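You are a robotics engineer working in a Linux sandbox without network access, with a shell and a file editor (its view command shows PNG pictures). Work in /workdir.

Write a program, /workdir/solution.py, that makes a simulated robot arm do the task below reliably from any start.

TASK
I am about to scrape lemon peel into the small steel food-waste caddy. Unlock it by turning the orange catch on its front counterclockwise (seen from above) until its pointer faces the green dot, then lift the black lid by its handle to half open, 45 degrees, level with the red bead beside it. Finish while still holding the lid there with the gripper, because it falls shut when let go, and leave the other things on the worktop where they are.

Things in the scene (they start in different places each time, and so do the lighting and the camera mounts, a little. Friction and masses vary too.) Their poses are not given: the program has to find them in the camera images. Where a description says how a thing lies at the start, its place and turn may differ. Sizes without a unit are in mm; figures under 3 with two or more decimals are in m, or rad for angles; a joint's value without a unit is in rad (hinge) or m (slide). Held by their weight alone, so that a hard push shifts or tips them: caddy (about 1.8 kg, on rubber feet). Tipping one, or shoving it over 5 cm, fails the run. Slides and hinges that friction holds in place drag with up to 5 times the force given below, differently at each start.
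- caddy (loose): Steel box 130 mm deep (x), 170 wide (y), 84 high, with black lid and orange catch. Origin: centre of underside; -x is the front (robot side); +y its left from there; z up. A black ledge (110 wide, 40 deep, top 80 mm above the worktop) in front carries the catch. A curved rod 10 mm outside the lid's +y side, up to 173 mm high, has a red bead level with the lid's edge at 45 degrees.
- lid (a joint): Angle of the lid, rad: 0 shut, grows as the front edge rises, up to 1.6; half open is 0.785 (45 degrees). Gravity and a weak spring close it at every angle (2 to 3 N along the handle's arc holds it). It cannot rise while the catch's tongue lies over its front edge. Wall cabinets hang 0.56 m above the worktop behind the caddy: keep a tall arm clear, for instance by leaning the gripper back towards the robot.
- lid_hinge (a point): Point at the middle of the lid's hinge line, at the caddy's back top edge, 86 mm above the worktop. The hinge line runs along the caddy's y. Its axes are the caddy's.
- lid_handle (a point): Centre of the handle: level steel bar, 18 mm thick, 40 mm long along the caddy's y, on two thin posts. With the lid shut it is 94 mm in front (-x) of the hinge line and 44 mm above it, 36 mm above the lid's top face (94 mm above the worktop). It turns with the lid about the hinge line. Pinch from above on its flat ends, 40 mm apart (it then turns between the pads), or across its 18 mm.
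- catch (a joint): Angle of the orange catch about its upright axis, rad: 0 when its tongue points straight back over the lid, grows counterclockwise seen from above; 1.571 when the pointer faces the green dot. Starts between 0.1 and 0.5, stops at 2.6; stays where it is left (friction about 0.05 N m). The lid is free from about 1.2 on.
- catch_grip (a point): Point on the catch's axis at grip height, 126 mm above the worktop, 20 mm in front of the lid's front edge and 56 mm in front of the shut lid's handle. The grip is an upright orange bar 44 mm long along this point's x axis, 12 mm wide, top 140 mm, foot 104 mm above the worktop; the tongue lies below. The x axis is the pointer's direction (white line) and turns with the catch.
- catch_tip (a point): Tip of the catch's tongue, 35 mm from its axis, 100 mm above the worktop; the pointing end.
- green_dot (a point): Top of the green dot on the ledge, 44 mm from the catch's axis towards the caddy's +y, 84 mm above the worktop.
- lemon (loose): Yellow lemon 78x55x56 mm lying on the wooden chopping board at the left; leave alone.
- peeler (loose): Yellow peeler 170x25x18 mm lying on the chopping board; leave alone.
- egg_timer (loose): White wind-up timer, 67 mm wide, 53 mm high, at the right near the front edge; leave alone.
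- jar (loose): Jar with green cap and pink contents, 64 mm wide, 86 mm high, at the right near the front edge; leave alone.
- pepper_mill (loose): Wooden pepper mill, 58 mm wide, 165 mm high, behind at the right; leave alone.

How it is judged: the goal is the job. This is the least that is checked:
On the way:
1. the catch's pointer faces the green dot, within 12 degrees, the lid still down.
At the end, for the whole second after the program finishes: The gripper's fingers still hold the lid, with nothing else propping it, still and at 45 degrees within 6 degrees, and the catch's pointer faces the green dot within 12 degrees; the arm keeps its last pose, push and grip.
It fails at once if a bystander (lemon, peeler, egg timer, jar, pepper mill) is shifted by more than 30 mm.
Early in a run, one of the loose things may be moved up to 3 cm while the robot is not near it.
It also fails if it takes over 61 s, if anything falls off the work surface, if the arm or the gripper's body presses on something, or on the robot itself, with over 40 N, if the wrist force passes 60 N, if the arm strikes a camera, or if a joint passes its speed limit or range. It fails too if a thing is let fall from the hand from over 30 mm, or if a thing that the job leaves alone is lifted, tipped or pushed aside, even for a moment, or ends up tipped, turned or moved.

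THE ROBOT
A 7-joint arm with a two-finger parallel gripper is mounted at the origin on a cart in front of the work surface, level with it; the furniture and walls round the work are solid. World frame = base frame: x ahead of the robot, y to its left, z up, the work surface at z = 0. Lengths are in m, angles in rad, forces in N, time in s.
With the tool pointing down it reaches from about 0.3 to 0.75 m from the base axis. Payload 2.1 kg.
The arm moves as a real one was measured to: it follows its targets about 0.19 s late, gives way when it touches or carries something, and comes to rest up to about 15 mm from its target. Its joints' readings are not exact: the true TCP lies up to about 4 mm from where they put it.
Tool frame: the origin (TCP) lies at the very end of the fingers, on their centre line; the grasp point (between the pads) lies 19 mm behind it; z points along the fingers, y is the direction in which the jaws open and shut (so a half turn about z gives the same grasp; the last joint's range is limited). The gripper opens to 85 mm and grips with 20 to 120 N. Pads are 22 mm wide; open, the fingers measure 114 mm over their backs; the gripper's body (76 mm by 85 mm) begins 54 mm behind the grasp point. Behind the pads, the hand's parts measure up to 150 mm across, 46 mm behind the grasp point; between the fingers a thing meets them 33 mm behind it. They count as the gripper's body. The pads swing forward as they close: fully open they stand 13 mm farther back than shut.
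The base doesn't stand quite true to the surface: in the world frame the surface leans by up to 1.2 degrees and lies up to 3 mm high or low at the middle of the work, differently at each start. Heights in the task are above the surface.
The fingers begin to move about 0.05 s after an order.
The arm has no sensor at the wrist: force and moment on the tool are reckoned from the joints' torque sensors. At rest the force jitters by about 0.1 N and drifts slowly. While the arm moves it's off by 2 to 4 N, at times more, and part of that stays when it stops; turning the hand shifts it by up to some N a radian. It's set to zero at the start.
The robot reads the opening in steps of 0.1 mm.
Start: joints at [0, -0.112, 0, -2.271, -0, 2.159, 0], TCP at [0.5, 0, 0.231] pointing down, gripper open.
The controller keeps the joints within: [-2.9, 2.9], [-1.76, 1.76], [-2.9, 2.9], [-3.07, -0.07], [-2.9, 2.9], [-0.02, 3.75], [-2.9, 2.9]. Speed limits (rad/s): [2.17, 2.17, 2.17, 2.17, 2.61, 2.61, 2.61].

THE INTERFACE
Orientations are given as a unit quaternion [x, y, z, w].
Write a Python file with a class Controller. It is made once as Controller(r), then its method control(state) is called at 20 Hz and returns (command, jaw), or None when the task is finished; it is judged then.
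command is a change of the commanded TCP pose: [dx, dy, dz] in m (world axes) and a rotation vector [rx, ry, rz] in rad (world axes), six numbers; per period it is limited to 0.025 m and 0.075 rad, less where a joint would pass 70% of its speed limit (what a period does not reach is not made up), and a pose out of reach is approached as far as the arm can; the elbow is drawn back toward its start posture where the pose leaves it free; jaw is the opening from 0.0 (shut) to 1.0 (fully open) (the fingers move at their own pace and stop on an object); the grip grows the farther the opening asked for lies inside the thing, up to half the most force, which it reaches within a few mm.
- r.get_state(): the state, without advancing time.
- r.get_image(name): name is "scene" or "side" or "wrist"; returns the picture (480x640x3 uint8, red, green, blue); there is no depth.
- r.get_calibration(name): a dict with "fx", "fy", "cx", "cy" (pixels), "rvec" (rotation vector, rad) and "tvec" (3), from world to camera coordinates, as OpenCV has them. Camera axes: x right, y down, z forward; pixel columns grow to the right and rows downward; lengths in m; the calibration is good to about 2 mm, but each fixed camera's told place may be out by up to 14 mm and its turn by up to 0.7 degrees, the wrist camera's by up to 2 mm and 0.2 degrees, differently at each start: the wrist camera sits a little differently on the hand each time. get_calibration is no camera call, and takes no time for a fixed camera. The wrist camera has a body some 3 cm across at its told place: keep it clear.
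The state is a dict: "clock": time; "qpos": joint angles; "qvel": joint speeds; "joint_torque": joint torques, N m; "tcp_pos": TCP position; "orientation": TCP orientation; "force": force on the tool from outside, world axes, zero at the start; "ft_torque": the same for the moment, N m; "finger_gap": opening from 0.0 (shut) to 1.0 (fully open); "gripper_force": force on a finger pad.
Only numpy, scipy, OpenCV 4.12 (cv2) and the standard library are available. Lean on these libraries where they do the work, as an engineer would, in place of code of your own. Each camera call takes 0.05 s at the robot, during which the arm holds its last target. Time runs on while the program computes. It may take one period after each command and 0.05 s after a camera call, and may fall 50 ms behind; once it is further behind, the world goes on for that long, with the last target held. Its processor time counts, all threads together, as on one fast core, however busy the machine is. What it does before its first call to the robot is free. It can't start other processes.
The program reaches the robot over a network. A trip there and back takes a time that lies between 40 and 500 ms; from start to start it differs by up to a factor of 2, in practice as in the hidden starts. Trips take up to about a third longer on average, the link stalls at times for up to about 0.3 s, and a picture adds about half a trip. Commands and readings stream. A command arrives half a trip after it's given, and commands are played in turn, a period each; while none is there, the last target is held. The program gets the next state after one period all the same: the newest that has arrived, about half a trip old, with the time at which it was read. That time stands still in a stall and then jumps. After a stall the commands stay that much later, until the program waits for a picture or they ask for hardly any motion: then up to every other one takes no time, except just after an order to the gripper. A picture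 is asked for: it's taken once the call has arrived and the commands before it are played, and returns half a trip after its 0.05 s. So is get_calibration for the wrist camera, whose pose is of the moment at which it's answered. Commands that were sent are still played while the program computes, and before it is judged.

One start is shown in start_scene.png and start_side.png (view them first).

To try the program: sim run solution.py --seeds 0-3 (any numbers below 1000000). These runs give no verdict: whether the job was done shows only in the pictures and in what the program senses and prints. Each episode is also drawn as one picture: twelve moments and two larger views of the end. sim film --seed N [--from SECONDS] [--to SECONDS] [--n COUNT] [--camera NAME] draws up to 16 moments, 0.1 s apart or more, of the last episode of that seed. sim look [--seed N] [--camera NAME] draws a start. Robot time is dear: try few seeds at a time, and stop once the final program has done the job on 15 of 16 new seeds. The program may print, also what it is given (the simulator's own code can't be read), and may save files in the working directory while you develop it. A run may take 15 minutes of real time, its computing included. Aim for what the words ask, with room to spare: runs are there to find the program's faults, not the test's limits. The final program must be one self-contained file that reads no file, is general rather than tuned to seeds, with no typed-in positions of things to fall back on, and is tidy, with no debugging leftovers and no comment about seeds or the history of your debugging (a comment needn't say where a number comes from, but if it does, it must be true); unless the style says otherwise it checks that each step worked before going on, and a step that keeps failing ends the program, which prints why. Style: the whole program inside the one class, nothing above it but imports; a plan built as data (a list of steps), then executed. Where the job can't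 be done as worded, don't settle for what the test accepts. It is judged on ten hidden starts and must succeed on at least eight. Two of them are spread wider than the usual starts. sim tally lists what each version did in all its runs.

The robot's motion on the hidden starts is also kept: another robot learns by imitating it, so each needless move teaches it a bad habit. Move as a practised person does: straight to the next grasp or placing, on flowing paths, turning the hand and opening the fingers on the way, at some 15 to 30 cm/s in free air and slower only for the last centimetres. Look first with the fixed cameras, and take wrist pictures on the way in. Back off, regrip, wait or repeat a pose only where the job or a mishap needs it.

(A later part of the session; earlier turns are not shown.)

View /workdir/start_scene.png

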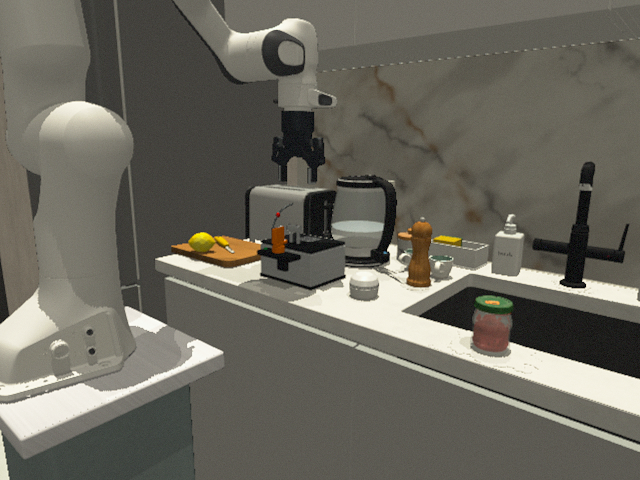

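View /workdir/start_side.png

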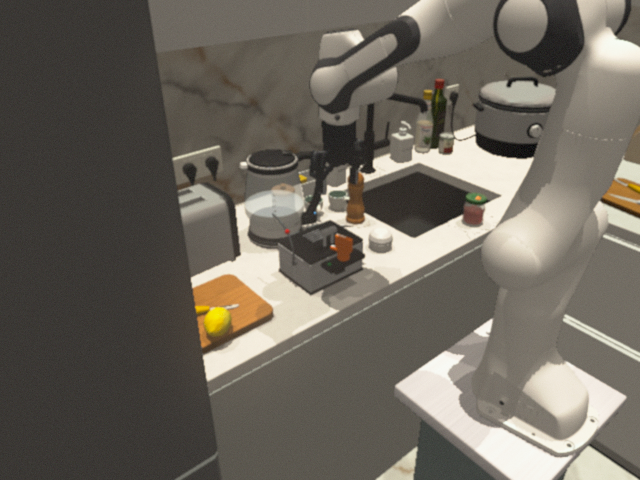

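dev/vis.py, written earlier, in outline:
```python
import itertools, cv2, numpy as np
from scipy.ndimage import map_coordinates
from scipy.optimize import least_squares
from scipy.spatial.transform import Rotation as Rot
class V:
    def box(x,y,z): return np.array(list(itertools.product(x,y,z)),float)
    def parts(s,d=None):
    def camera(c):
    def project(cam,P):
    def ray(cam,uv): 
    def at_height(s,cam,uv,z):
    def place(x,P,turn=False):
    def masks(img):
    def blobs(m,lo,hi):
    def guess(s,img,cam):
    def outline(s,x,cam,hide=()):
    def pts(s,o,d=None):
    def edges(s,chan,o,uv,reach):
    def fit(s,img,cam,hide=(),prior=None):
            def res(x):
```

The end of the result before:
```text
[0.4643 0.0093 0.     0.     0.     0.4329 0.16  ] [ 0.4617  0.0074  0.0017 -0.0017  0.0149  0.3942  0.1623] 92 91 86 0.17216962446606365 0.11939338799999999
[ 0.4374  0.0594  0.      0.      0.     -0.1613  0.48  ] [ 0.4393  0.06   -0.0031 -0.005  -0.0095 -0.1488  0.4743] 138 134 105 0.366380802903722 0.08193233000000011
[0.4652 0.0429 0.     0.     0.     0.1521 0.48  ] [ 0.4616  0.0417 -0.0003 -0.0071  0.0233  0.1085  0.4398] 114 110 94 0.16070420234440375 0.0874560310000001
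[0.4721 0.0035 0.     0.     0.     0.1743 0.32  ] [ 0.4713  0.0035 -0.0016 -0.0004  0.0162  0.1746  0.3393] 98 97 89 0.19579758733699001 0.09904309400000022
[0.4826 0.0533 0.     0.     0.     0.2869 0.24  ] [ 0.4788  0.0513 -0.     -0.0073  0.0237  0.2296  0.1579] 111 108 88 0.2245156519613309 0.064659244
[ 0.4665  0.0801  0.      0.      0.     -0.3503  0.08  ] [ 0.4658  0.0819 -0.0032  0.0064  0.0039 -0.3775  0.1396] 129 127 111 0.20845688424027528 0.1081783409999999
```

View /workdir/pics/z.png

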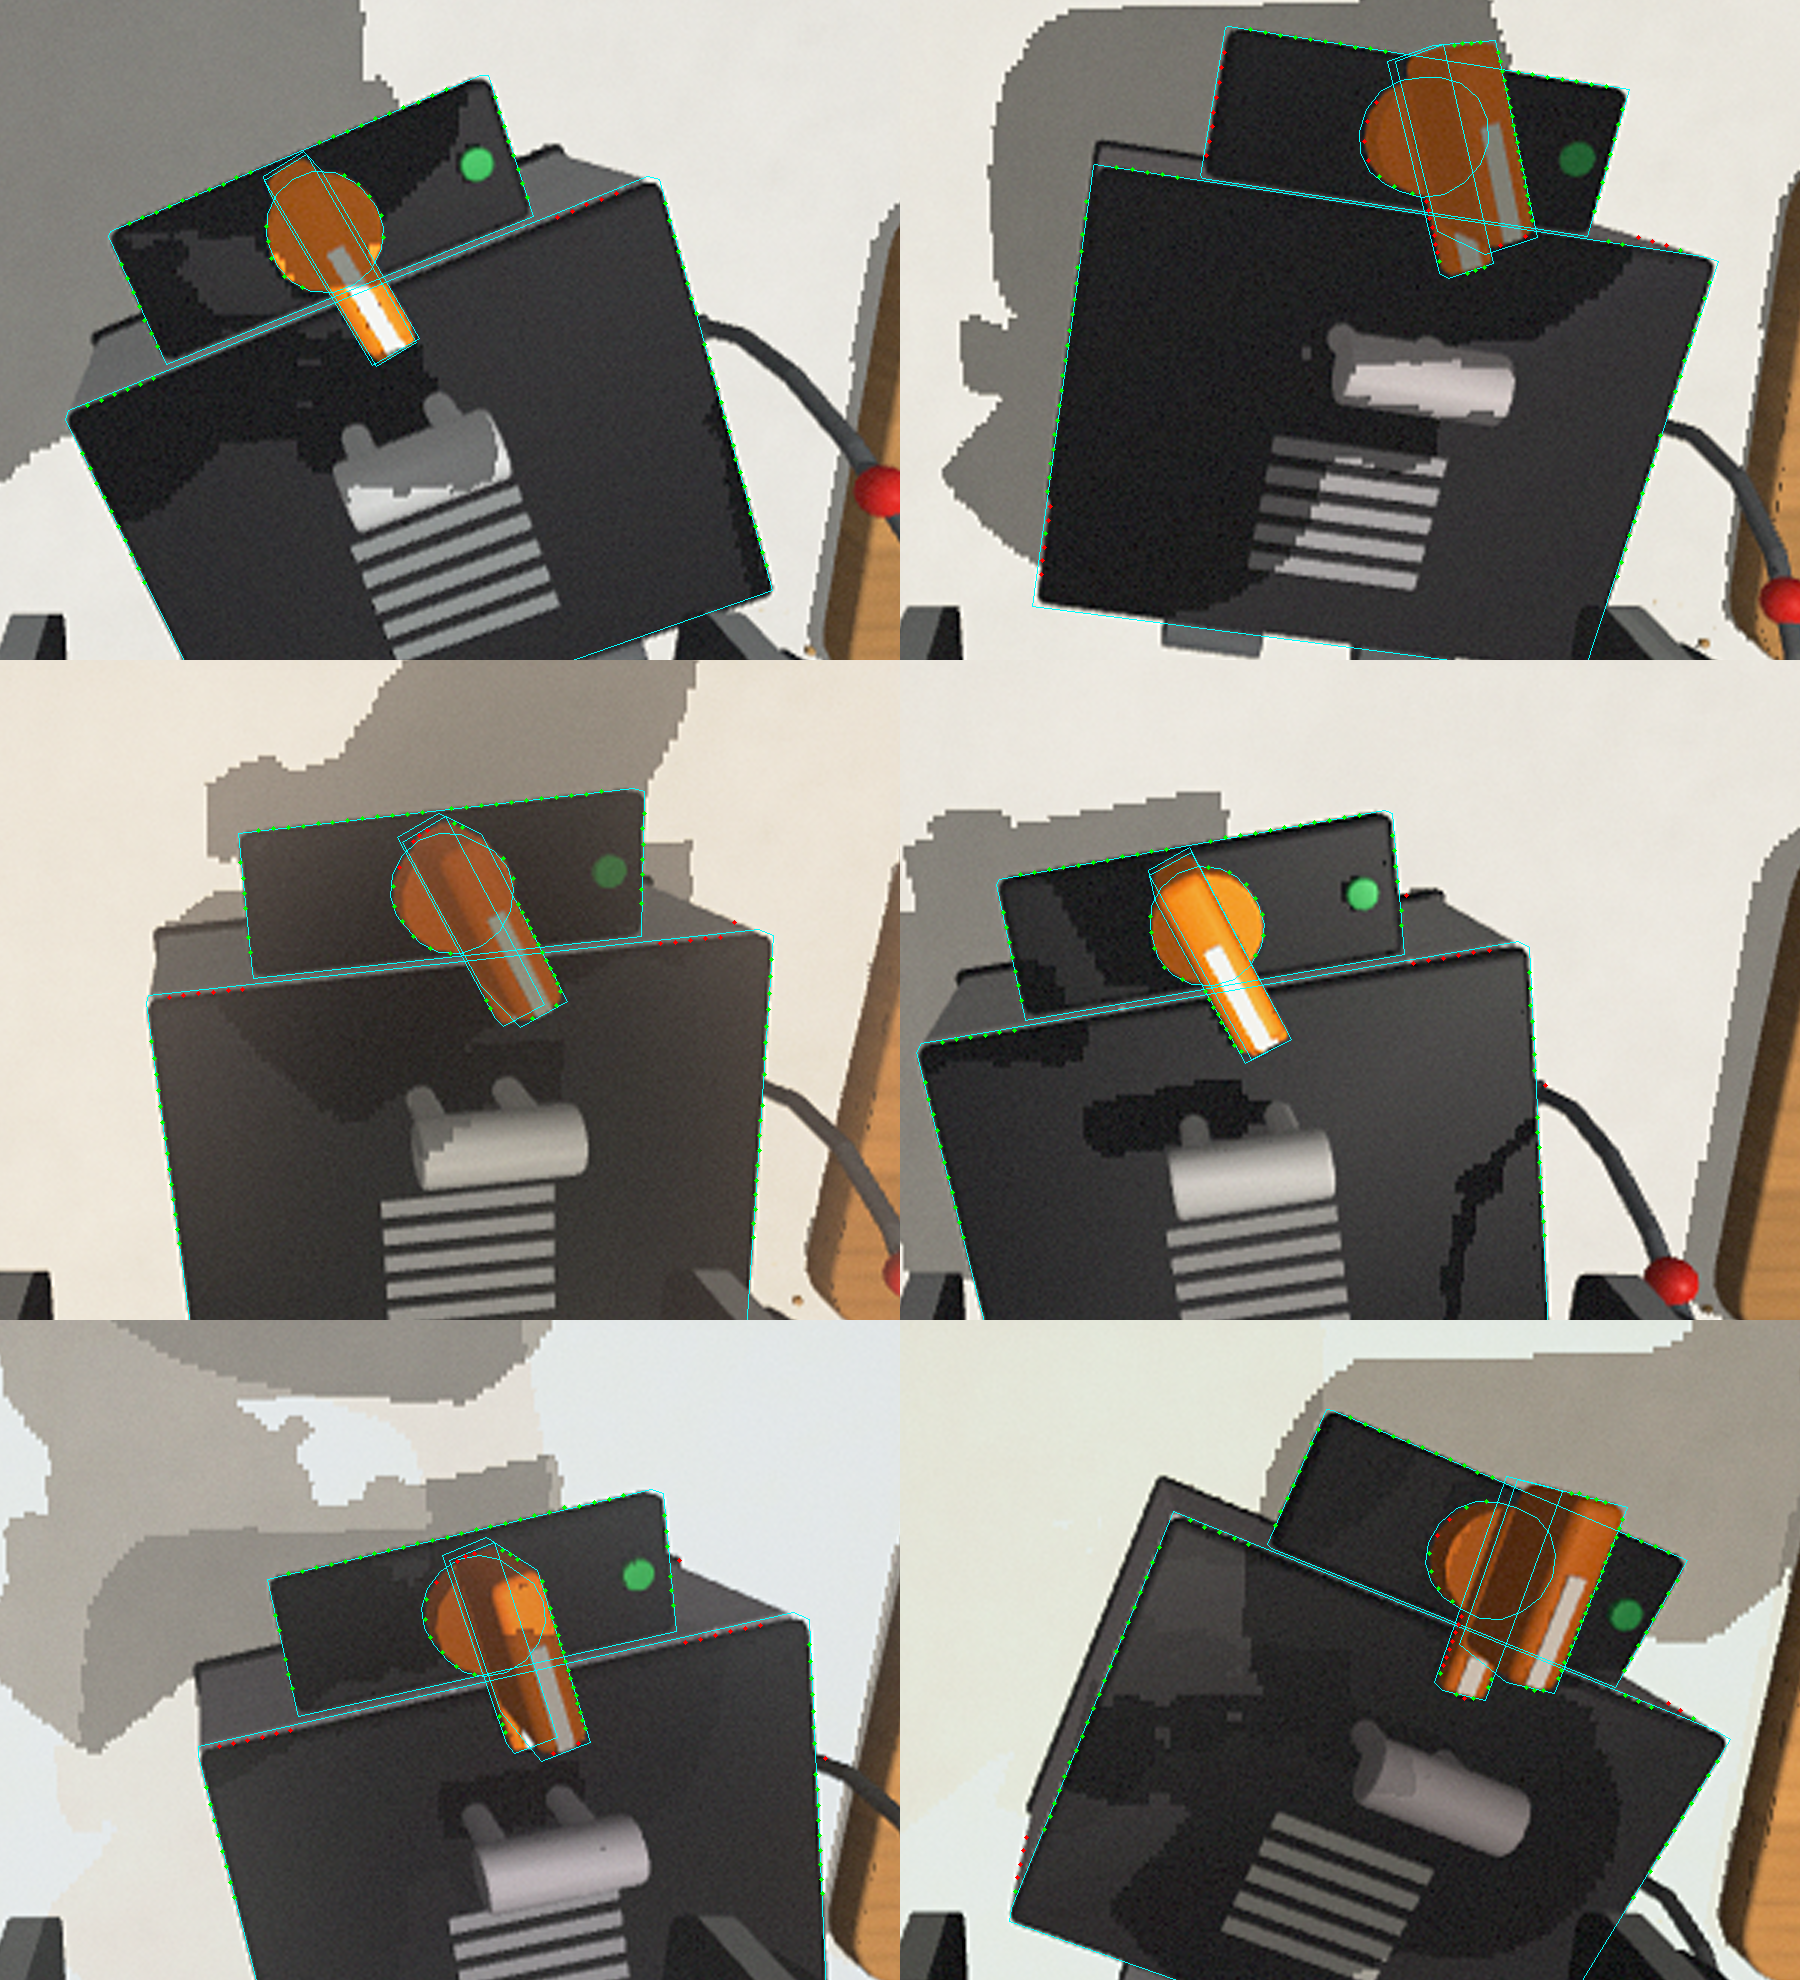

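```bash
cd /workdir; cat > dev/calib.py <<'E'
from vis import *
import pickle,glob
np.set_printoptions(precision=4,suppress=True,linewidth=150)
D=[pickle.load(open(f,'rb')) for f in sorted(glob.glob('data/start_*.pkl'))]
v=V(); H=[np.array([[0,298],[640,298],[640,480],[0,480]],np.float32)]
keys=['ledge_b','lid_b','hub_r','tong_w','lid_w','lid_f','ledge_f','ledge_w','grip_l','grip_w','tip']
d0=dict(v.dims)
for it in range(2):
    cams=[v.camera(d['wrist_cal']) for d in D]; Rs=[v.fit(d['wrist'],c,H) for d,c in zip(D,cams)]
    def res(p):
        dd=dict(v.dims,**dict(zip(keys,p[:len(keys)]))); out=[(p[:len(keys)]-[d0[k] for k in keys])/.002]
        for r,cam,x in zip(Rs,cams,p[len(keys):].reshape(-1,7)):
            P=v.pts(r['o'],dd)
            out+=[((v.project(cam,v.place(x,P,r['o'][:,0]>=2))-r['t'])*r['o'][:,4:6]).sum(1),2*(v.project(cam,v.place(x,v.DOT))-r['g']),[x[2]/.004],x[3:5]/.01]
        return np.concatenate(out)
    s=least_squares(res,np.r_[[v.dims[k] for k in keys],np.ravel([r['x'] for r in Rs])],loss='cauchy',f_scale=.7,x_scale='jac',max_nfev=20)
    v.dims=dict(v.dims,**dict(zip(keys,s.x))); print({k:round(float(x),4) for k,x in v.dims.items()}); X=s.x[len(keys):].reshape(-1,7);print(X,np.median(abs(s.fun)))
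# bead
obs=[]
for d,x,cam in zip(D,X,cams):
    B,_=v.blobs(v.masks(d['wrist'])['red'],150,600)
    B=[b for b in B if b[0][0]>400]
    if B: obs.append((cam,x,B[0][0])); print(B[0])
def rb(p): return np.concatenate([v.project(c,v.place(x,np.array([.15-p[0]*.7071,p[1],.086+p[0]*.7071+p[2]])))-u for c,x,u in obs]+[[p[2]/.003]])
s=least_squares(rb,[.09,.095,0],x_scale=.001);print(s.x,s.fun)
p=s.x;bead=np.array([.15-p[0]*.7071,p[1],.086+p[0]*.7071+p[2]]);print(bead)
for d,x in zip(D,X):
    for n in ('scene','side'):
        c=v.camera(d[n+'_cal']);m=v.masks(d[n])
        print(n,v.project(c,v.place(x,bead)),[(b[0].round(1),int(b[1])) for b in v.blobs(m['red'],3,200)[0]])
        print('   ',v.project(c,v.place(x,np.array([0,0,.112]))),[(b[0].round(1),int(b[1])) for b in v.blobs(m['orange'],80,1200)[0]])
E
OMP_NUM_THREADS=1 python3 dev/calib.py
```

```text
{'ledge_b': 0.0713, 'lid_b': 0.0894, 'hub_r': 0.0149, 'hub_t': 0.096, 'tong_w': 0.005, 'tong_back': -0.022, 'lid_w': 0.0848, 'lid_f': 0.0202, 'ledge_f': -0.0198, 'ledge_w': 0.0547, 'grip_l': 0.0215, 'grip_w': 0.0058, 'tip': 0.0354}
[[ 0.4618  0.0075  0.0021 -0.0011  0.0101  0.3927  0.1759]
 [ 0.4395  0.0599 -0.0028 -0.0037 -0.0146 -0.1506  0.4622]
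 [ 0.4614  0.0413  0.0005 -0.0105  0.0222  0.1075  0.416 ]
 [ 0.4713  0.0038 -0.0012  0.0035  0.0114  0.1735  0.3292]
 [ 0.4788  0.051   0.0007 -0.0092  0.0212  0.2291  0.1444]
 [ 0.4653  0.0816 -0.002   0.0064  0.0053 -0.3788  0.1354]] 0.1501041799167098
{'ledge_b': 0.0717, 'lid_b': 0.0898, 'hub_r': 0.0149, 'hub_t': 0.096, 'tong_w': 0.0049, 'tong_back': -0.022, 'lid_w': 0.0848, 'lid_f': 0.0203, 'ledge_f': -0.0197, 'ledge_w': 0.0547, 'grip_l': 0.0214, 'grip_w': 0.006, 'tip': 0.0357}
[[ 0.4615  0.0075  0.0023  0.0007  0.0106  0.3923  0.1746]
 [ 0.4394  0.0602 -0.0029 -0.0004 -0.014  -0.1507  0.4616]
 [ 0.4608  0.0414  0.0007 -0.0074  0.0275  0.1084  0.4191]
 [ 0.4714  0.0039 -0.0014  0.004   0.0081  0.1726  0.3345]
 [ 0.4781  0.051   0.0008 -0.0066  0.0262  0.23    0.145 ]
 [ 0.4651  0.0818 -0.0018  0.0091  0.0061 -0.3789  0.1392]] 0.13364127065449
(array([544.3258, 263.3674]), np.int32(264), 1)
(array([545.7716, 299.9655]), np.int32(232), 1)
(array([554.4038, 305.1831]), np.int32(213), 1)
(array([507.3762, 306.4653]), np.int32(202), 1)
(array([580.0563, 309.3506]), np.int32(231), 1)
[0.081  0.0952 0.006 ] [ 0.195  -0.542   0.567   1.0465 -0.2994 -0.7149 -0.4158 -0.0037 -0.4837 -0.2307  2.0132]
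[0.0927 0.0952 0.1493]
scene [260.9316 222.5184] [(array([264.2, 218. ]), 10)]
    [282.4382 244.3665] [(array([424. , 223.5]), 131), (array([284.7, 243. ]), 251), (array([235.5, 254.1]), 519), (array([189.3, 253. ]), 84)]
side [278.901  239.0832] [(array([425.2,  91.9]), 49), (array([435.4, 157. ]), 16), (array([277.5, 247.4]), 27)]
    [334.1619 242.1242] [(array([343.8, 208.8]), 575), (array([612.2, 201.5]), 943), (array([331.5, 252.3]), 421)]
scene [281.1343 217.3714] [(array([278., 220.]), 9)]
    [272.2495 241.1687] [(array([268.1, 244.9]), 317), (array([426.1, 263.1]), 1168), (array([234., 258.]), 864), (array([190.1, 253.8]), 158)]
side [277.7208 235.659 ] [(array([446.1,  88.3]), 46), (array([452.3, 154.7]), 19), (array([275.4, 232.9]), 17)]
    [332.4355 258.0069] [(array([357.8, 201.3]), 618), (array([618.6, 205.6]), 776), (array([329.2, 256.6]), 433)]
scene [266.4742 217.5928] [(array([267.8, 216.6]), 12)]
    [272.3175 241.2326] [(array([272.7, 242.6]), 272), (array([239.6, 246.2]), 129), (array([216.5, 258.7]), 1147)]
side [260.9698 237.6784] [(array([421.6,  82.5]), 53), (array([431.2, 148.1]), 16), (array([262.4, 239.5]), 20)]
    [318.9518 248.6539] [(array([339. , 202.9]), 563), (array([618.4, 187. ]), 397), (array([619.3, 203.9]), 512), (array([319.8, 251.6]), 448)]
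scene [279.2408 216.6977] [(array([275.8, 215.3]), 12)]
    [289.87   239.9155] [(array([415.3, 253.7]), 1193), (array([284.8, 241.4]), 270)]
side [294.7545 240.8814] [(array([436.4,  89.5]), 48), (array([446.4, 155.2]), 15), (array([286.6, 241.4]), 15)]
    [351.4427 249.5985] [(array([352.9, 209.9]), 571), (array([623.2, 192.8]), 282), (array([623.2, 207.4]), 337), (array([342.7, 251.9]), 445)]
scene [265.1505 212.4645] [(array([261.8, 211. ]), 10)]
    [277.4792 236.3847] [(array([419.5, 249.4]), 868), (array([272.9, 236.3]), 285), (array([215. , 249.4]), 918)]
side [261.8873 245.4927] [(array([432.4, 100.6]), 32), (array([260.8, 249.1]), 18)]
    [318.8892 255.2802] [(array([617.3, 210.7]), 222), (array([347.6, 219.7]), 114), (array([622.7, 225.7]), 218), (array([317. , 260.2]), 364)]
scene [282.9363 224.167 ] [(array([282.5, 225.2]), 13)]
    [264.642  247.8212] [(array([264.3, 248.4]), 379)]
side [268.8171 228.8424] [(array([435.1,  79. ]), 44), (array([442.6, 145.4]), 5), (array([267. , 227.6]), 17)]
    [320.1703 254.4185] [(array([353.3, 199.6]), 601), (array([625.7, 183.3]), 228), (array([625.1, 196.5]), 218), (array([317.4, 255.1]), 332)]
```

```bash
cd /workdir; cat > dev/arm.py <<'E'
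import numpy as np, pickle, time
from scipy.spatial.transform import Rotation as Rot, Slerp
class Controller:
    def __init__(s, r):
        s.r=r; s.g=s.run(); s.log=[]; s.pics=[]
    def control(s, st):
        s.st=st
        try: c=next(s.g)
        except StopIteration:
            pickle.dump((s.log,s.pics),open('/workdir/data/arm_%d.pkl'%time.time_ns(),'wb')); return None
        s.log.append(dict(st,cp=s.p.copy(),cq=s.R.as_quat(),jaw=s.jaw)); return c,s.jaw
    def ori(s,yaw,lean=0): return Rot.from_euler('ZY',[yaw,-lean])*Rot.from_quat([1,0,0,0])
    def go(s,p,R,T,hold=20):
        p0=s.p.copy();sl=Slerp([0,1],Rot.concatenate([s.R,R]));n=int(T*20)
        for i in range(1,n+1):
            t=i/n;u=t**3*(10-15*t+6*t*t);q=p0+u*(np.array(p)-p0);Q=sl(u)
            c=np.r_[q-s.p,(Q*s.R.inv()).as_rotvec()];s.p,s.R=q,Q;yield c
        for i in range(hold): yield np.zeros(6)
    def pic(s):
        a=s.r.get_state();im=s.r.get_image('wrist');b=s.r.get_state();c=s.r.get_calibration('wrist');s.pics.append((a,im,b,c,s.r.get_state()))
    def run(s):
        s.p=np.array([.5,0,.231]);s.R=s.ori(0);s.jaw=1.
        s.pic()
        s.jaw=.5
        yield from s.go([.46,.02,.17],s.ori(.5),.8); s.pic()
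        yield from s.go([.46,.02,.25],s.ori(.5),.8)
        yield from s.go([.46,.02,.19],s.ori(.5),.8)
        yield from s.go([.46,.02,.19],s.ori(1.8),1.6)
        for k in range(4): yield from s.go([.46+.003*(k+1),.02+.003*(k+1),.19],s.ori(1.8),.2,12)
        s.jaw=.75
        yield from s.go([.50,.03,.175],s.ori(.2,.3),1.6); s.pic()
        yield from s.go([.50,.03,.20],s.ori(.2,.3),.6)
        yield from s.go([.56,.04,.25],s.ori(.2,.3),1.2)
E
sim run dev/arm.py --seeds 0-1
cat > dev/pa.py <<'E'
import pickle,glob,numpy as np
from scipy.spatial.transform import Rotation as Rot
np.set_printoptions(precision=1,suppress=True,linewidth=170)
for f in sorted(glob.glob('data/arm_*.pkl')):
    L,P=pickle.load(open(f,'rb'));print(f)
    for l in L[::3]:
        print('%.2f'%l['clock'],l['cp']*1e3,(l['tcp_pos']-l['cp'])*1e3,np.degrees((Rot.from_quat(l['orientation'])*Rot.from_quat(l['cq']).inv()).as_rotvec()),l['force'],'%.2f'%l['finger_gap'])
E
python3 dev/pa.py
```

```text
seed 0: ran (19.67 s)
  peaks (forces smoothed over 0.04 s; joint_speed as a share of its limit): {'wrist_N': 1.25, 'joint_speed': 0.56}
seed 1: ran (19.46 s)
  peaks (forces smoothed over 0.04 s; joint_speed as a share of its limit): {'wrist_N': 1.27, 'joint_speed': 0.56}
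seed 0 drawn, picture: /workdir/pics/film_8_0.png
seed 1 drawn, picture: /workdir/pics/film_8_1.png
2 run
data/arm_1799216661867406542.pkl
0.00 [499.9   0.  230.9] [-0.2 -0.  -1.3] [-0.   0.2 -0.1] [0. 0. 0.] 1.00
0.33 [495.9   2.1 224.7] [ 3.8 -2.1  4.9] [-0.   0.2 -3. ] [-0.2 -0.2  0.1] 0.96
0.48 [484.6   7.7 207.6] [14.9 -7.7 21.8] [ -0.    0.2 -11. ] [ 0.1 -0.5 -0.5] 0.71
0.62 [471.   14.5 186.8] [ 25.2 -14.3  38.7] [ -0.1   0.6 -18.6] [ 0.1 -1.   0.6] 0.50
0.78 [462.  19. 173.] [ 26.7 -15.3  37.8] [ -0.1   0.9 -18.5] [-2.3  0.7 -0.1] 0.50
0.93 [460.  20. 170.] [15.7 -8.8 17.2] [ -0.1   1.2 -10.7] [-2.5  0.  -1.5] 0.50
1.08 [460.  20. 170.] [ 4.3 -2.9 -0.3] [-0.1  1.4 -4.2] [-4.   0.  -1.6] 0.50
1.23 [460.  20. 170.] [ 0.1 -1.1 -6.4] [-0.1  1.5 -1.7] [-2.6 -0.1 -1.4] 0.50
1.38 [460.  20. 170.] [ 0.3 -1.1 -6. ] [-0.1  1.4 -1.1] [-3.   0.2 -0.3] 0.50
1.52 [460.  20. 170.] [ 0.7 -1.1 -5.2] [-0.1  1.3 -0.9] [-2.9  0.4  0.1] 0.50
1.68 [460.  20. 170.] [ 0.8 -1.1 -4.8] [-0.1  1.3 -0.9] [-2.7  1.  -0.4] 0.50
1.83 [460.  20. 170.] [ 0.8 -1.1 -4.8] [-0.1  1.3 -0.9] [-2.5  0.7 -0.8] 0.50
1.98 [460.   20.  170.2] [ 0.8 -1.1 -5. ] [-0.1  1.3 -0.8] [-2.2  0.7 -0.7] 0.50
2.35 [460.   20.  178.3] [  0.8  -1.1 -13.1] [-0.1  1.3 -0.8] [-2.4  0.9 -0.7] 0.50
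2.51 [460.   20.  200.7] [  0.9  -1.1 -35.2] [-0.1  1.2 -0.8] [-2.4  0.6 -1.7] 0.50
2.65 [460.  20. 228.] [  2.5  -1.  -58.1] [-0.   0.7 -0.8] [-2.1  0.2 -2.4] 0.50
2.81 [460.   20.  246.1] [  3.4  -1.  -58.3] [-0.   0.3 -0.8] [-4.  -0.4 -2.6] 0.50
2.95 [460.  20. 250.] [  4.3  -0.9 -35.7] [-0.   0.1 -0.8] [-2.9  0.7  0.7] 0.50
3.11 [460.  20. 250.] [  4.5  -0.9 -11.1] [ 0.  -0.5 -0.8] [-2.6  0.5 -0.4] 0.50
3.26 [460.  20. 250.] [ 3.8 -1.  -3.9] [ 0.  -0.7 -0.8] [-3.4 -0.1  0.4] 0.50
3.40 [460.  20. 250.] [ 3.3 -1.  -4. ] [ 0.  -0.6 -0.8] [-3.8 -0.2 -0.1] 0.50
3.56 [460.  20. 250.] [ 3.2 -1.  -4.1] [ 0.  -0.6 -0.8] [-4.2  0.1  0. ] 0.50
3.71 [460.  20. 250.] [ 3.2 -1.  -4.1] [ 0.  -0.6 -0.8] [-4.1  0.  -0.4] 0.50
3.85 [460.  20. 250.] [ 3.2 -1.  -4.1] [ 0.  -0.6 -0.8] [-4.2  0.1 -0.2] 0.50
4.01 [460.   20.  249.9] [ 3.2 -1.  -3.9] [ 0.  -0.6 -0.8] [-4.   0.2 -0.2] 0.50
4.16 [460.   20.  243.8] [ 3.2 -1.   2.2] [ 0.  -0.6 -0.8] [-4.1 -0.2 -0.1] 0.50
4.31 [460.  20. 227.] [ 3.2 -1.  19. ] [ 0.  -0.6 -0.8] [-4.   0.1 -0.4] 0.50
4.46 [460.   20.  206.5] [ 1.5 -1.  36.6] [ 0.  -0.2 -0.8] [-2.8 -0.3  0.8] 0.50
4.60 [460.   20.  192.9] [-1.5 -1.2 38.8] [-0.   0.4 -0.8] [-3.9  0.3  0.6] 0.50
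4.76 [460.  20. 190.] [-2.5 -1.2 20.5] [-0.   0.6 -0.8] [-2.6 -0.3 -2.5] 0.50
4.91 [460.  20. 190.] [-3.3 -1.2  3.3] [-0.   1.  -0.8] [-3.7  0.4 -2. ] 0.50
5.05 [460.  20. 190.] [-3.2 -1.2 -2.6] [-0.1  1.2 -0.8] [-3.9  0.2 -1.1] 0.50
5.21 [460.  20. 190.] [-2.8 -1.2 -2.7] [-0.1  1.1 -0.8] [-4.3 -0.4 -0.5] 0.50
5.36 [460.  20. 190.] [-2.7 -1.2 -2.7] [-0.1  1.1 -0.8] [-4.3 -0.3 -0.3] 0.50
5.50 [460.  20. 190.] [-2.7 -1.2 -2.7] [-0.1  1.1 -0.8] [-4.3 -0.5 -0.6] 0.50
5.66 [460.  20. 190.] [-2.7 -1.2 -2.7] [-0.1  1.1 -0.8] [-4.  -0.5 -0.5] 0.50
5.80 [460.  20. 190.] [-2.7 -1.2 -2.7] [-0.1  1.1 -0.9] [-4.3 -0.4 -0.5] 0.50
5.96 [460.  20. 190.] [-2.7 -1.2 -2.7] [-0.1  1.1 -2. ] [-4.3 -0.3 -0.7] 0.50
6.10 [460.  20. 190.] [-2.7 -1.2 -2.7] [-0.1  1.1 -6.2] [-4.2  0.2 -0.7] 0.50
6.26 [460.  20. 190.] [-2.7 -1.2 -2.7] [ -0.2   1.1 -12.8] [-3.5 -0.4 -1.6] 0.50
6.39 [460.  20. 190.] [-2.7 -1.2 -2.7] [ -0.2   1.1 -20.4] [-3.2 -0.6 -0.5] 0.50
6.56 [460.  20. 190.] [-2.7 -0.5 -2.7] [ -0.3   1.1 -25.1] [-5.7 -0.3 -1.1] 0.50
6.71 [460.  20. 190.] [-2.8  0.3 -2.7] [ -0.2   1.1 -27.4] [-4.9  0.3 -1.1] 0.50
6.86 [460.  20. 190.] [-2.8  0.7 -2.7] [ -0.1   1.1 -26.4] [-6.9 -0.7 -0.7] 0.50
7.01 [460.  20. 190.] [-2.8  0.9 -2.8] [  0.1   1.2 -22. ] [-7.5 -3.8 -1.9] 0.50
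7.16 [460.  20. 190.] [-2.8  1.3 -2.8] [  0.3   1.2 -15.4] [-7.3 -4.3  0.5] 0.50
7.30 [460.  20. 190.] [-2.8  1.6 -2.8] [ 0.4  1.2 -8.8] [-7.1 -6.7 -1.4] 0.50
7.46 [460.  20. 190.] [-2.9  1.8 -2.8] [ 0.5  1.1 -3.7] [-7.1 -6.6 -1.5] 0.50
7.59 [460.  20. 190.] [-2.9  1.8 -2.8] [ 0.5  1.1 -2. ] [-6.3 -4.9 -1. ] 0.50
7.75 [460.  20. 190.] [-2.9  1.8 -2.8] [ 0.5  1.1 -1.3] [-6.  -4.5 -1.5] 0.50
7.89 [460.  20. 190.] [-2.9  1.8 -2.8] [ 0.5  1.1 -1.2] [-5.7 -4.6 -1.1] 0.50
8.05 [460.  20. 190.] [-2.9  1.8 -2.8] [ 0.5  1.1 -1.1] [-5.6 -4.3 -1.3] 0.50
8.21 [460.  20. 190.] [-2.9  1.8 -2.8] [ 0.5  1.1 -1.1] [-5.7 -4.5 -0.9] 0.50
8.36 [460.  20. 190.] [-2.9  1.8 -2.8] [ 0.5  1.1 -1.1] [-5.8 -4.7 -0.9] 0.50
8.50 [462.7  22.7 190. ] [-5.6 -0.9 -2.8] [ 0.5  1.1 -1.1] [-5.6 -4.5 -0.9] 0.50
8.66 [463.  23. 190.] [-5.9 -1.2 -2.8] [ 0.5  1.1 -1.1] [-6.  -4.7 -1. ] 0.50
8.80 [463.  23. 190.] [-5.8 -0.3 -2.8] [ 0.5  1.1 -1. ] [-5.9 -4.8 -0.9] 0.50
8.96 [463.  23. 190.] [-5.7  0.9 -2.7] [ 0.5  1.1 -0.8] [-7.  -5.3 -0.5] 0.50
9.11 [463.  23. 190.] [-5.7  1.3 -2.7] [ 0.5  1.1 -0.8] [-7.8 -6.  -0.7] 0.50
9.25 [464.5  24.5 190. ] [-7.2  0.1 -2.7] [ 0.5  1.1 -0.7] [-7.8 -5.9 -0.1] 0.50
9.40 [466.  26. 190.] [-8.7 -1.2 -2.7] [ 0.4  1.1 -0.7] [-7.3 -5.9 -0.4] 0.50
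9.56 [466.  26. 190.] [-8.4 -0.3 -2.5] [ 0.4  1.  -0.6] [-7.5 -6.2 -0.7] 0.50
9.70 [466.  26. 190.] [-7.9  1.  -2. ] [ 0.4  0.9 -0.4] [-8.  -7.4 -0.5] 0.50
9.85 [466.  26. 190.] [-7.7  1.3 -1.9] [ 0.4  0.9 -0.4] [-7.6 -7.5 -0.1] 0.50
10.00 [466.3  26.3 190. ] [-8.   0.7 -2. ] [ 0.4  0.9 -0.4] [-8.1 -8.2  0.1] 0.50
10.15 [469.  29. 190.] [-10.7  -2.1  -2. ] [ 0.3  0.9 -0.4] [-7.9 -7.5  0.2] 0.50
10.30 [469.  29. 190.] [-10.5  -2.   -1.9] [ 0.3  0.9 -0.4] [-7.8 -7.8  0.3] 0.50
10.46 [469.  29. 190.] [-8.7 -0.4 -1.6] [ 0.3  0.8 -0.2] [-7.7 -5.7 -0.5] 0.50
10.59 [469.  29. 190.] [-7.8  0.4 -1.8] [ 0.3  0.9 -0.1] [-7.8 -5.4 -0.1] 0.50
10.75 [469.  29. 190.] [-7.5  0.4 -2.1] [ 0.3  0.9 -0.1] [-8.2 -5.6  0.1] 0.50
10.91 [471.7  31.7 190. ] [-10.2  -2.5  -2.2] [ 0.2  0.9 -0.1] [-7.8 -5.5  0.5] 0.50
11.06 [472.  32. 190.] [-10.4  -2.8  -2.1] [ 0.2  0.9 -0.1] [-8.  -5.9  0.2] 0.50
11.21 [472.  32. 190.] [-9.1 -1.6 -1.7] [0.2 0.8 0. ] [-8.5 -5.8 -1. ] 0.50
11.35 [472.  32. 190.] [-7.8 -0.5 -1.8] [0.2 0.8 0.2] [-9.7 -5.6 -1.6] 0.50
11.51 [472.  32. 190.] [-7.4 -0.3 -2.1] [0.2 0.8 0.2] [-9.3 -5.8 -1.7] 0.50
11.66 [472.1  32.  190. ] [-7.4 -0.4 -2.2] [0.1 0.9 0.4] [-9.2 -5.7 -1.3] 0.50
11.81 [472.8  31.9 189.6] [-8.1 -0.4 -1.7] [-0.3  1.2  2.9] [-9.  -5.7 -1.4] 0.57
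11.95 [474.9  31.8 188.4] [-10.2  -0.4  -0.6] [-1.4  1.9  9.6] [-8.2 -5.6 -1.6] 0.75
12.10 [478.3  31.5 186.6] [-12.4  -1.4   1.4] [-3.3  3.  19. ] [-8.3 -5.7 -0.8] 0.75
12.26 [482.8  31.2 184.2] [-12.4  -1.8   4.2] [-5.1  3.9 27.7] [-9.6 -3.6 -0.7] 0.75
12.41 [487.6  30.9 181.6] [-11.4  -1.4   5.7] [-6.1  4.6 33.9] [-8.2 -3.8 -2.5] 0.75
12.55 [492.3  30.6 179.1] [-10.6  -1.5   4.8] [-6.8  5.  37.9] [-6.8 -2.4  0. ] 0.75
12.71 [496.1  30.3 177.1] [-8.5 -1.7  2.3] [-6.7  5.  37.2] [-5.6 -1.1 -0.3] 0.75
12.85 [498.6  30.1 175.7] [-5.8 -1.5 -0.1] [-6.1  4.7 33.6] [-5.9 -1.   0.1] 0.75
13.00 [499.8  30.  175.1] [-2.3 -1.3 -3.1] [-4.8  3.9 25.3] [-3.6  0.8  0.2] 0.75
13.15 [500.  30. 175.] [-0.  -0.7 -5.8] [-3.3  3.  16.8] [-2.9  0.6 -1.1] 0.75
13.30 [500.  30. 175.] [ 0.8 -0.1 -7.1] [-2.2  2.5 11.4] [-3.9 -1.4 -1.2] 0.75
13.45 [500.  30. 175.] [ 0.9 -0.2 -7. ] [-1.7  2.4  9.4] [-5.3  1.1 -0. ] 0.75
13.61 [500.  30. 175.] [ 1.1 -0.2 -6.4] [-1.6  2.3  8.9] [-4.2  0.9  0.1] 0.75
13.76 [500.  30. 175.] [ 1.1 -0.2 -6.3] [-1.5  2.3  8.7] [-3.7  0.3 -0.7] 0.75
13.90 [500.  30. 175.] [ 1.1 -0.3 -6.3] [-1.5  2.3  8.7] [-3.9  0.6 -0.3] 0.75
14.06 [500.  30. 175.] [ 1.1 -0.3 -6.3] [-1.5  2.3  8.6] [-4.   0.8 -0.3] 0.75
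14.21 [500.   30.  175.1] [ 1.1 -0.3 -6.4] [-1.5  2.3  8.6] [-4.   0.7 -0.1] 0.75
14.60 [500.   30.  180.2] [  1.1  -0.3 -11.5] [-1.5  2.3  8.6] [-4.   0.7 -0.1] 0.75
14.76 [500.   30.  191.3] [  1.2  -0.4 -22.4] [-1.5  2.3  8.5] [-3.9  0.4 -0.9] 0.75
14.92 [500.   30.  199.1] [  2.4  -0.8 -26.4] [-1.5  1.9  8.4] [-2.2 -0.4 -1.5] 0.75
15.07 [500.  30. 200.] [  4.3  -1.  -18.7] [-1.5  1.1  8.2] [-3.2 -0.2 -0.2] 0.75
15.21 [500.  30. 200.] [  3.7  -0.8 -10.5] [-1.4  0.7  8.2] [-3.  -0.5  1.2] 0.75
15.35 [500.  30. 200.] [ 3.4 -0.6 -6.4] [-1.3  0.5  8.1] [-2.5 -0.3 -0.5] 0.75
15.51 [500.  30. 200.] [ 3.3 -0.5 -6.1] [-1.3  0.5  8.1] [-3.1 -0.5 -1.4] 0.75
15.67 [500.  30. 200.] [ 3.3 -0.4 -6.1] [-1.3  0.5  8.1] [-2.6 -0.5 -1.5] 0.75
15.82 [500.  30. 200.] [ 3.3 -0.3 -6.1] [-1.2  0.5  8.1] [-2.5 -0.3 -1.3] 0.75
15.96 [500.  30. 200.] [ 3.3 -0.3 -6.1] [-1.2  0.5  8.1] [-2.5 -0.1 -1.3] 0.75
16.11 [500.3  30.1 200.3] [ 3.  -0.4 -6.3] [-1.2  0.5  8.1] [-2.6 -0.2 -1.5] 0.75
16.27 [503.9  30.6 203.2] [-0.6 -0.9 -9.3] [-1.2  0.6  8.1] [-2.5 -0.3 -1.1] 0.75
16.40 [512.6  32.1 210.5] [ -9.3  -2.4 -16.6] [-1.2  0.6  8.1] [-2.8 -0.2 -1.5] 0.75
16.56 [525.3  34.2 221.1] [-20.9  -4.  -25.4] [-1.3  0.6  8.1] [-2.2  0.3 -1.7] 0.75
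16.71 [539.2  36.5 232.7] [-30.2  -5.1 -30.2] [-1.3  0.5  8.1] [-3.5  1.6 -1.8] 0.75
16.87 [550.9  38.5 242.4] [-32.7  -5.  -27.5] [-1.2  0.3  8.1] [-2.2 -0.1  0.2] 0.75
17.01 [557.9  39.6 248.2] [-28.   -3.9 -20.8] [-1.1  0.1  8.1] [-2.7 -1.2  0.5] 0.75
17.16 [560.  40. 250.] [-17.4  -2.  -11.7] [-1.1  0.1  8.1] [-3.   0.1 -0.8] 0.75
17.31 [560.  40. 250.] [-7.8 -0.5 -5.3] [-1.   0.1  8.2] [-3.2  0.2 -0.3] 0.75
17.47 [560.  40. 250.] [-2.7  0.3 -3.4] [-1.   0.2  8.2] [-3.2 -2.4 -1. ] 0.75
17.62 [560.  40. 250.] [-1.7  0.4 -3.9] [-1.   0.2  8.2] [-3.9 -1.9 -2.7] 0.75
17.77 [560.  40. 250.] [-1.7  0.4 -4.2] [-1.   0.3  8.2] [-4.5 -1.4 -2.6] 0.75
17.91 [560.  40. 250.] [-1.7  0.4 -4.2] [-1.   0.3  8.2] [-4.4 -1.3 -2.6] 0.75
18.05 [560.  40. 250.] [-1.8  0.4 -4.2] [-1.   0.3  8.2] [-4.1 -1.3 -2.4] 0.75
18.22 [560.  40. 250.] [-1.8  0.4 -4.2] [-1.   0.3  8.2] [-4.1 -1.3 -2.4] 0.75
data/arm_1799216665847822425.pkl
0.00 [499.9   0.  230.9] [-0.2 -0.  -1.3] [-0.   0.2 -0.1] [0. 0. 0.] 1.00
0.30 [495.9   2.1 224.7] [ 3.8 -2.1  4.9] [-0.   0.2 -3. ] [-0.2  0.1 -0.1] 0.92
0.45 [484.6   7.7 207.6] [14.5 -7.7 21.4] [ -0.    0.3 -10.8] [0.3 1.1 1.4] 0.68
0.60 [471.   14.5 186.8] [ 23.2 -13.7  35.1] [ -0.1   0.7 -16.8] [ 2.   0.1 -0.1] 0.50
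0.74 [462.  19. 173.] [ 23.7 -13.6  31.8] [ -0.1   0.9 -16.1] [0.3 1.5 0.7] 0.50
0.89 [460.  20. 170.] [13.  -7.4 12.9] [-0.1  1.2 -9.2] [ 1.8  2.7 -0.2] 0.50
1.04 [460.  20. 170.] [ 3.1 -2.4 -2.1] [-0.1  1.5 -3.5] [ 1.5  1.  -0. ] 0.50
1.19 [460.  20. 170.] [ 0.1 -1.2 -6.5] [-0.1  1.5 -1.5] [2.3 2.9 0.1] 0.50
1.34 [460.  20. 170.] [ 0.5 -1.1 -5.8] [-0.1  1.4 -1. ] [2.4 2.3 1.6] 0.50
1.47 [460.  20. 170.] [ 0.7 -1.1 -5.1] [-0.1  1.3 -0.9] [1.9 2.4 1.4] 0.50
1.65 [460.  20. 170.] [ 0.9 -1.1 -4.8] [-0.1  1.3 -0.9] [2.3 2.4 1.5] 0.50
1.78 [460.  20. 170.] [ 0.9 -1.1 -4.8] [-0.1  1.3 -0.9] [2.2 2.2 1.3] 0.50
1.94 [460.   20.  170.2] [ 0.9 -1.1 -5. ] [-0.1  1.3 -0.9] [2.2 2.2 1.5] 0.50
2.28 [460.   20.  178.3] [  0.9  -1.1 -13.1] [-0.1  1.3 -0.8] [2.2 2.3 1.4] 0.50
2.43 [460.   20.  200.7] [  1.1  -1.1 -34.9] [-0.1  1.2 -0.8] [1.5 2.9 0.6] 0.50
2.58 [460.  20. 228.] [  2.9  -1.  -56.3] [-0.   0.6 -0.8] [ 1.5  3.1 -1.4] 0.50
2.73 [460.   20.  246.1] [  3.5  -1.  -55.5] [-0.   0.3 -0.8] [ 0.6  2.7 -2.6] 0.50
2.88 [460.  20. 250.] [  4.4  -1.  -30.9] [ 0.  -0.  -0.8] [2.1 2.7 0.5] 0.50
3.02 [460.  20. 250.] [  4.5  -1.  -10.3] [ 0.  -0.5 -0.8] [2.2 2.6 2.3] 0.50
3.18 [460.  20. 250.] [ 3.7 -1.  -3.9] [ 0.  -0.7 -0.8] [1.7 3.4 0.1] 0.50
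3.33 [460.  20. 250.] [ 3.3 -1.  -4. ] [ 0.  -0.6 -0.8] [ 1.8  3.1 -0.1] 0.50
3.48 [460.  20. 250.] [ 3.2 -1.  -4. ] [ 0.  -0.6 -0.8] [ 1.8  3.2 -0.1] 0.50
3.63 [460.  20. 250.] [ 3.2 -1.  -4.1] [ 0.  -0.6 -0.8] [ 1.9  3.4 -0.2] 0.50
3.77 [460.  20. 250.] [ 3.2 -1.  -4.1] [ 0.  -0.6 -0.8] [ 1.9  3.4 -0.2] 0.50
3.92 [460.   20.  249.9] [ 3.2 -1.  -3.9] [ 0.  -0.6 -0.8] [ 1.9  3.4 -0.2] 0.50
4.08 [460.   20.  243.8] [ 3.2 -1.   2.2] [ 0.  -0.6 -0.8] [ 1.8  3.5 -0.2] 0.50
4.22 [460.  20. 227.] [ 3.2 -1.  19. ] [ 0.  -0.6 -0.8] [ 1.9  3.6 -0.3] 0.50
4.38 [460.   20.  206.5] [ 0.7 -1.1 35.3] [ 0.  -0.1 -0.8] [ 0.3  3.8 -0.6] 0.50
4.53 [460.   20.  192.9] [-1.7 -1.2 35.8] [-0.   0.4 -0.8] [ 1.7  2.7 -0.7] 0.50
4.68 [460.  20. 190.] [-2.6 -1.3 17.1] [-0.   0.7 -0.8] [ 0.8  2.9 -0.8] 0.50
4.83 [460.  20. 190.] [-3.3 -1.3  2.1] [-0.   1.  -0.8] [2.4 3.1 0.3] 0.50
4.97 [460.  20. 190.] [-3.1 -1.3 -2.8] [-0.1  1.2 -0.8] [ 2.   1.2 -0. ] 0.50
5.13 [460.  20. 190.] [-2.8 -1.3 -2.7] [-0.1  1.1 -0.8] [2.2 1.8 1. ] 0.50
5.28 [460.  20. 190.] [-2.7 -1.3 -2.7] [-0.1  1.1 -0.8] [2.  2.2 1. ] 0.50
5.42 [460.  20. 190.] [-2.7 -1.3 -2.7] [-0.1  1.1 -0.8] [2.  2.  1.2] 0.50
5.58 [460.  20. 190.] [-2.7 -1.3 -2.7] [-0.1  1.1 -0.8] [1.8 2.1 1.4] 0.50
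5.72 [460.  20. 190.] [-2.7 -1.3 -2.7] [-0.1  1.1 -0.9] [1.9 2.  1.4] 0.50
5.88 [460.  20. 190.] [-2.7 -1.3 -2.7] [-0.1  1.1 -2. ] [1.8 1.9 1.3] 0.50
6.03 [460.  20. 190.] [-2.7 -1.3 -2.7] [-0.1  1.1 -6.1] [1.6 1.7 1.6] 0.50
6.17 [460.  20. 190.] [-2.7 -1.3 -2.7] [ -0.2   1.1 -12.5] [0.7 2.3 0.5] 0.50
6.33 [460.  20. 190.] [-2.7 -1.2 -2.7] [ -0.2   1.1 -18.7] [ 0.6  3.5 -0.2] 0.50
6.48 [460.  20. 190.] [-2.7 -0.3 -2.7] [ -0.2   1.1 -23.5] [ 4.   2.7 -0.9] 0.50
6.62 [460.  20. 190.] [-2.7  0.4 -2.7] [ -0.2   1.1 -26.1] [2.9 3.8 1.3] 0.50
6.78 [460.  20. 190.] [-2.8  0.7 -2.7] [ -0.    1.1 -25. ] [2.4 5.1 0.5] 0.50
6.93 [460.  20. 190.] [-2.8  1.  -2.8] [  0.2   1.2 -20. ] [3.5 6.1 0.2] 0.50
7.08 [460.  20. 190.] [-2.8  1.3 -2.8] [  0.3   1.2 -13.8] [ 0.9  5.2 -0.3] 0.50
7.22 [460.  20. 190.] [-2.8  1.6 -2.8] [ 0.4  1.2 -7.7] [1.  5.7 0.2] 0.50
7.38 [460.  20. 190.] [-2.8  1.8 -2.8] [ 0.5  1.2 -3.4] [0.9 5.9 1.3] 0.50
7.53 [460.  20. 190.] [-2.8  1.8 -2.8] [ 0.5  1.1 -1.7] [-1.   7.   0.6] 0.50
7.67 [460.  20. 190.] [-2.9  1.8 -2.8] [ 0.5  1.1 -1.3] [0.1 7.  0.5] 0.50
7.83 [460.  20. 190.] [-2.8  1.8 -2.8] [ 0.5  1.1 -1.2] [0.3 6.9 0.8] 0.50
7.98 [460.  20. 190.] [-2.8  1.8 -2.8] [ 0.5  1.1 -1.1] [0.5 6.5 0.9] 0.50
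8.12 [460.  20. 190.] [-2.8  1.8 -2.8] [ 0.5  1.1 -1.1] [0.8 6.7 1.1] 0.50
8.27 [460.  20. 190.] [-2.8  1.8 -2.8] [ 0.5  1.1 -1.1] [0.5 6.8 0.9] 0.50
8.43 [462.7  22.7 190. ] [-5.5 -0.9 -2.8] [ 0.5  1.1 -1.1] [0.6 7.  1. ] 0.50
8.58 [463.  23. 190.] [-5.9 -1.1 -2.8] [ 0.5  1.1 -1.1] [0.3 6.5 1. ] 0.50
8.72 [463.  23. 190.] [-5.7 -0.  -2.8] [ 0.5  1.1 -0.9] [0.2 7.  0.6] 0.50
8.88 [463.  23. 190.] [-5.7  1.  -2.8] [ 0.5  1.1 -0.8] [-0.1  7.2  1.4] 0.50
9.03 [463.  23. 190.] [-5.7  1.4 -2.7] [ 0.5  1.1 -0.7] [0.1 7.  0.7] 0.50
9.18 [464.5  24.5 190. ] [-7.2  0.1 -2.7] [ 0.5  1.1 -0.7] [0.4 6.6 1.1] 0.50
9.32 [466.  26. 190.] [-8.7 -1.2 -2.7] [ 0.4  1.1 -0.7] [-0.1  7.2  1.2] 0.50
9.47 [466.  26. 190.] [-8.3 -0.1 -2.5] [ 0.4  1.  -0.5] [0.8 6.3 0.6] 0.50
9.62 [466.  26. 190.] [-7.8  1.1 -2. ] [ 0.4  0.9 -0.4] [0.8 7.4 1.4] 0.50
9.78 [466.  26. 190.] [-7.7  1.2 -1.9] [ 0.4  0.9 -0.4] [0.6 7.2 1.3] 0.50
9.93 [466.3  26.3 190. ] [-8.   0.6 -2. ] [ 0.4  0.9 -0.4] [-0.1  7.2  1.2] 0.50
10.07 [469.  29. 190.] [-10.7  -2.1  -2. ] [ 0.3  0.9 -0.4] [0.1 6.9 0.9] 0.50
10.22 [469.  29. 190.] [-10.1  -1.6  -1.8] [ 0.3  0.9 -0.3] [ 0.5  6.4 -0.2] 0.50
10.38 [469.  29. 190.] [-8.3 -0.  -1.7] [ 0.3  0.8 -0.1] [0.9 6.7 0.5] 0.50
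10.53 [469.  29. 190.] [-7.6  0.5 -2. ] [ 0.3  0.9 -0.1] [1.2 7.6 0.8] 0.50
10.68 [469.  29. 190.] [-7.5  0.3 -2.2] [ 0.2  0.9 -0.1] [1.3 7.3 0.6] 0.50
10.83 [471.7  31.7 190. ] [-10.2  -2.5  -2.2] [ 0.2  0.9 -0.1] [1.7 7.  0.4] 0.50
10.97 [472.  32. 190.] [-10.3  -2.6  -2.1] [ 0.2  0.9 -0.1] [1.6 7.3 0.9] 0.50
11.13 [472.  32. 190.] [-8.5 -1.1 -1.7] [0.2 0.8 0.1] [ 1.4  7.4 -0.8] 0.50
11.28 [472.  32. 190.] [-7.6 -0.3 -1.9] [0.2 0.8 0.2] [ 0.7  6.3 -0.4] 0.50
11.43 [472.  32. 190.] [-7.3 -0.3 -2.2] [0.2 0.9 0.2] [ 1.5  6.3 -0.2] 0.50
11.57 [472.1  32.  190. ] [-7.4 -0.4 -2.2] [0.1 0.9 0.4] [ 1.6  6.1 -0.3] 0.50
11.72 [472.8  31.9 189.6] [-8.1 -0.4 -1.8] [-0.3  1.2  2.9] [ 1.4  6.1 -0.2] 0.64
11.88 [474.9  31.8 188.4] [-10.   -0.7  -0.6] [-1.4  1.9  9.3] [ 1.3  5.6 -0.7] 0.75
12.03 [478.3  31.5 186.6] [-11.2  -1.9   1.6] [-3.2  2.8 17.4] [1.1 5.5 0.1] 0.75
12.18 [482.8  31.2 184.2] [-10.4  -1.7   4.1] [-4.6  3.6 24.9] [ 1.   6.5 -0.4] 0.75
12.32 [487.6  30.9 181.6] [-9.7 -1.5  4.8] [-5.6  4.2 30.7] [1.5 4.9 0.4] 0.75
12.47 [492.3  30.6 179.1] [-8.8 -1.7  3.4] [-6.1  4.6 33.8] [2.1 5.9 1.1] 0.75
12.63 [496.1  30.3 177.1] [-6.6 -1.7  0.9] [-6.   4.6 33. ] [0.8 5.  2. ] 0.75
12.78 [498.6  30.1 175.7] [-4.1 -1.5 -1.3] [-5.4  4.3 29.4] [ 1.   3.3 -0.1] 0.75
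12.93 [499.8  30.  175.1] [-1.1 -1.1 -4.4] [-4.1  3.5 21.3] [1.4 3.2 0.6] 0.75
13.08 [500.  30. 175.] [ 0.5 -0.4 -6.5] [-2.8  2.8 14.2] [1.  2.7 0.6] 0.75
13.23 [500.  30. 175.] [ 0.9 -0.1 -7.1] [-1.9  2.4 10.4] [-0.4  2.   1.2] 0.75
13.38 [500.  30. 175.] [ 1.  -0.2 -6.8] [-1.6  2.4  9.2] [1.2 1.9 1.5] 0.75
13.53 [500.  30. 175.] [ 1.1 -0.2 -6.3] [-1.5  2.3  8.8] [1.5 2.4 1.8] 0.75
13.68 [500.  30. 175.] [ 1.1 -0.2 -6.2] [-1.5  2.3  8.7] [1.3 2.1 1.6] 0.75
13.82 [500.  30. 175.] [ 1.1 -0.3 -6.3] [-1.5  2.3  8.7] [1.4 2.5 1. ] 0.75
13.97 [500.  30. 175.] [ 1.1 -0.3 -6.3] [-1.5  2.3  8.6] [1.6 2.3 1.1] 0.75
14.12 [500.   30.  175.1] [ 1.1 -0.3 -6.4] [-1.5  2.3  8.6] [1.4 2.7 1.1] 0.75
14.45 [500.   30.  180.2] [  1.1  -0.3 -11.5] [-1.5  2.3  8.6] [0.9 2.5 1.1] 0.75
14.61 [500.   30.  191.3] [  1.3  -0.4 -22.2] [-1.5  2.3  8.5] [1.4 2.9 0.6] 0.75
14.75 [500.   30.  199.1] [  2.5  -0.8 -26.1] [-1.5  1.8  8.4] [ 1.2  1.6 -0. ] 0.75
14.90 [500.  30. 200.] [  4.3  -1.  -18.1] [-1.5  1.   8.2] [-0.2  3.3 -0. ] 0.75
15.04 [500.  30. 200.] [  3.7  -0.8 -10.1] [-1.4  0.7  8.1] [-0.1  1.   0. ] 0.75
15.20 [500.  30. 200.] [ 3.4 -0.6 -6.2] [-1.3  0.5  8.1] [0.4 0.4 0.8] 0.75
15.35 [500.  30. 200.] [ 3.3 -0.4 -6.1] [-1.3  0.5  8.1] [0.3 0.6 0.2] 0.75
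15.50 [500.  30. 200.] [ 3.3 -0.4 -6.1] [-1.3  0.5  8.1] [ 0.5  0.3 -0. ] 0.75
15.66 [500.  30. 200.] [ 3.3 -0.3 -6.1] [-1.2  0.5  8.1] [ 0.3  0.4 -0.1] 0.75
15.80 [500.  30. 200.] [ 3.3 -0.3 -6.1] [-1.2  0.5  8.1] [ 0.2  0.5 -0.2] 0.75
15.95 [500.3  30.1 200.3] [ 3.  -0.4 -6.3] [-1.2  0.5  8.1] [-0.1  0.4 -0.1] 0.75
16.10 [503.9  30.6 203.2] [-0.6 -0.9 -9.3] [-1.2  0.5  8.1] [0.1 0.4 0.1] 0.75
16.26 [512.6  32.1 210.5] [ -9.3  -2.4 -16.5] [-1.2  0.6  8.1] [-0.3  0.4 -0. ] 0.75
16.40 [525.3  34.2 221.1] [-21.1  -4.1 -25.6] [-1.3  0.6  8.1] [-0.8 -0.3 -0.5] 0.75
16.56 [539.2  36.5 232.7] [-29.2  -4.8 -28.7] [-1.3  0.4  8.1] [-0.2  1.6 -0.5] 0.75
16.70 [550.9  38.5 242.4] [-31.5  -4.7 -26. ] [-1.2  0.2  8.1] [-1.   0.7  0.8] 0.75
16.86 [557.9  39.6 248.2] [-25.   -3.3 -17.9] [-1.1  0.1  8.1] [0.9 3.6 0.5] 0.75
17.01 [560.  40. 250.] [-14.9  -1.6  -9.9] [-1.1  0.1  8.1] [0.2 1.1 1. ] 0.75
17.14 [560.  40. 250.] [-7.  -0.3 -5. ] [-1.   0.1  8.2] [-0.1  2.8  1.3] 0.75
17.30 [560.  40. 250.] [-2.5  0.3 -3.4] [-1.   0.2  8.2] [0.1 1.9 1. ] 0.75
17.46 [560.  40. 250.] [-1.7  0.4 -4. ] [-1.   0.2  8.2] [0.8 2.  0.6] 0.75
17.60 [560.  40. 250.] [-1.7  0.4 -4.2] [-1.   0.3  8.2] [0.8 1.8 0.6] 0.75
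17.75 [560.  40. 250.] [-1.7  0.4 -4.2] [-1.   0.3  8.2] [0.8 1.8 0.5] 0.75
17.90 [560.  40. 250.] [-1.7  0.4 -4.2] [-1.   0.3  8.2] [0.6 2.1 0.3] 0.75
18.06 [560.  40. 250.] [-1.7  0.4 -4.2] [-1.   0.3  8.2] [0.7 2.1 0.5] 0.75
```

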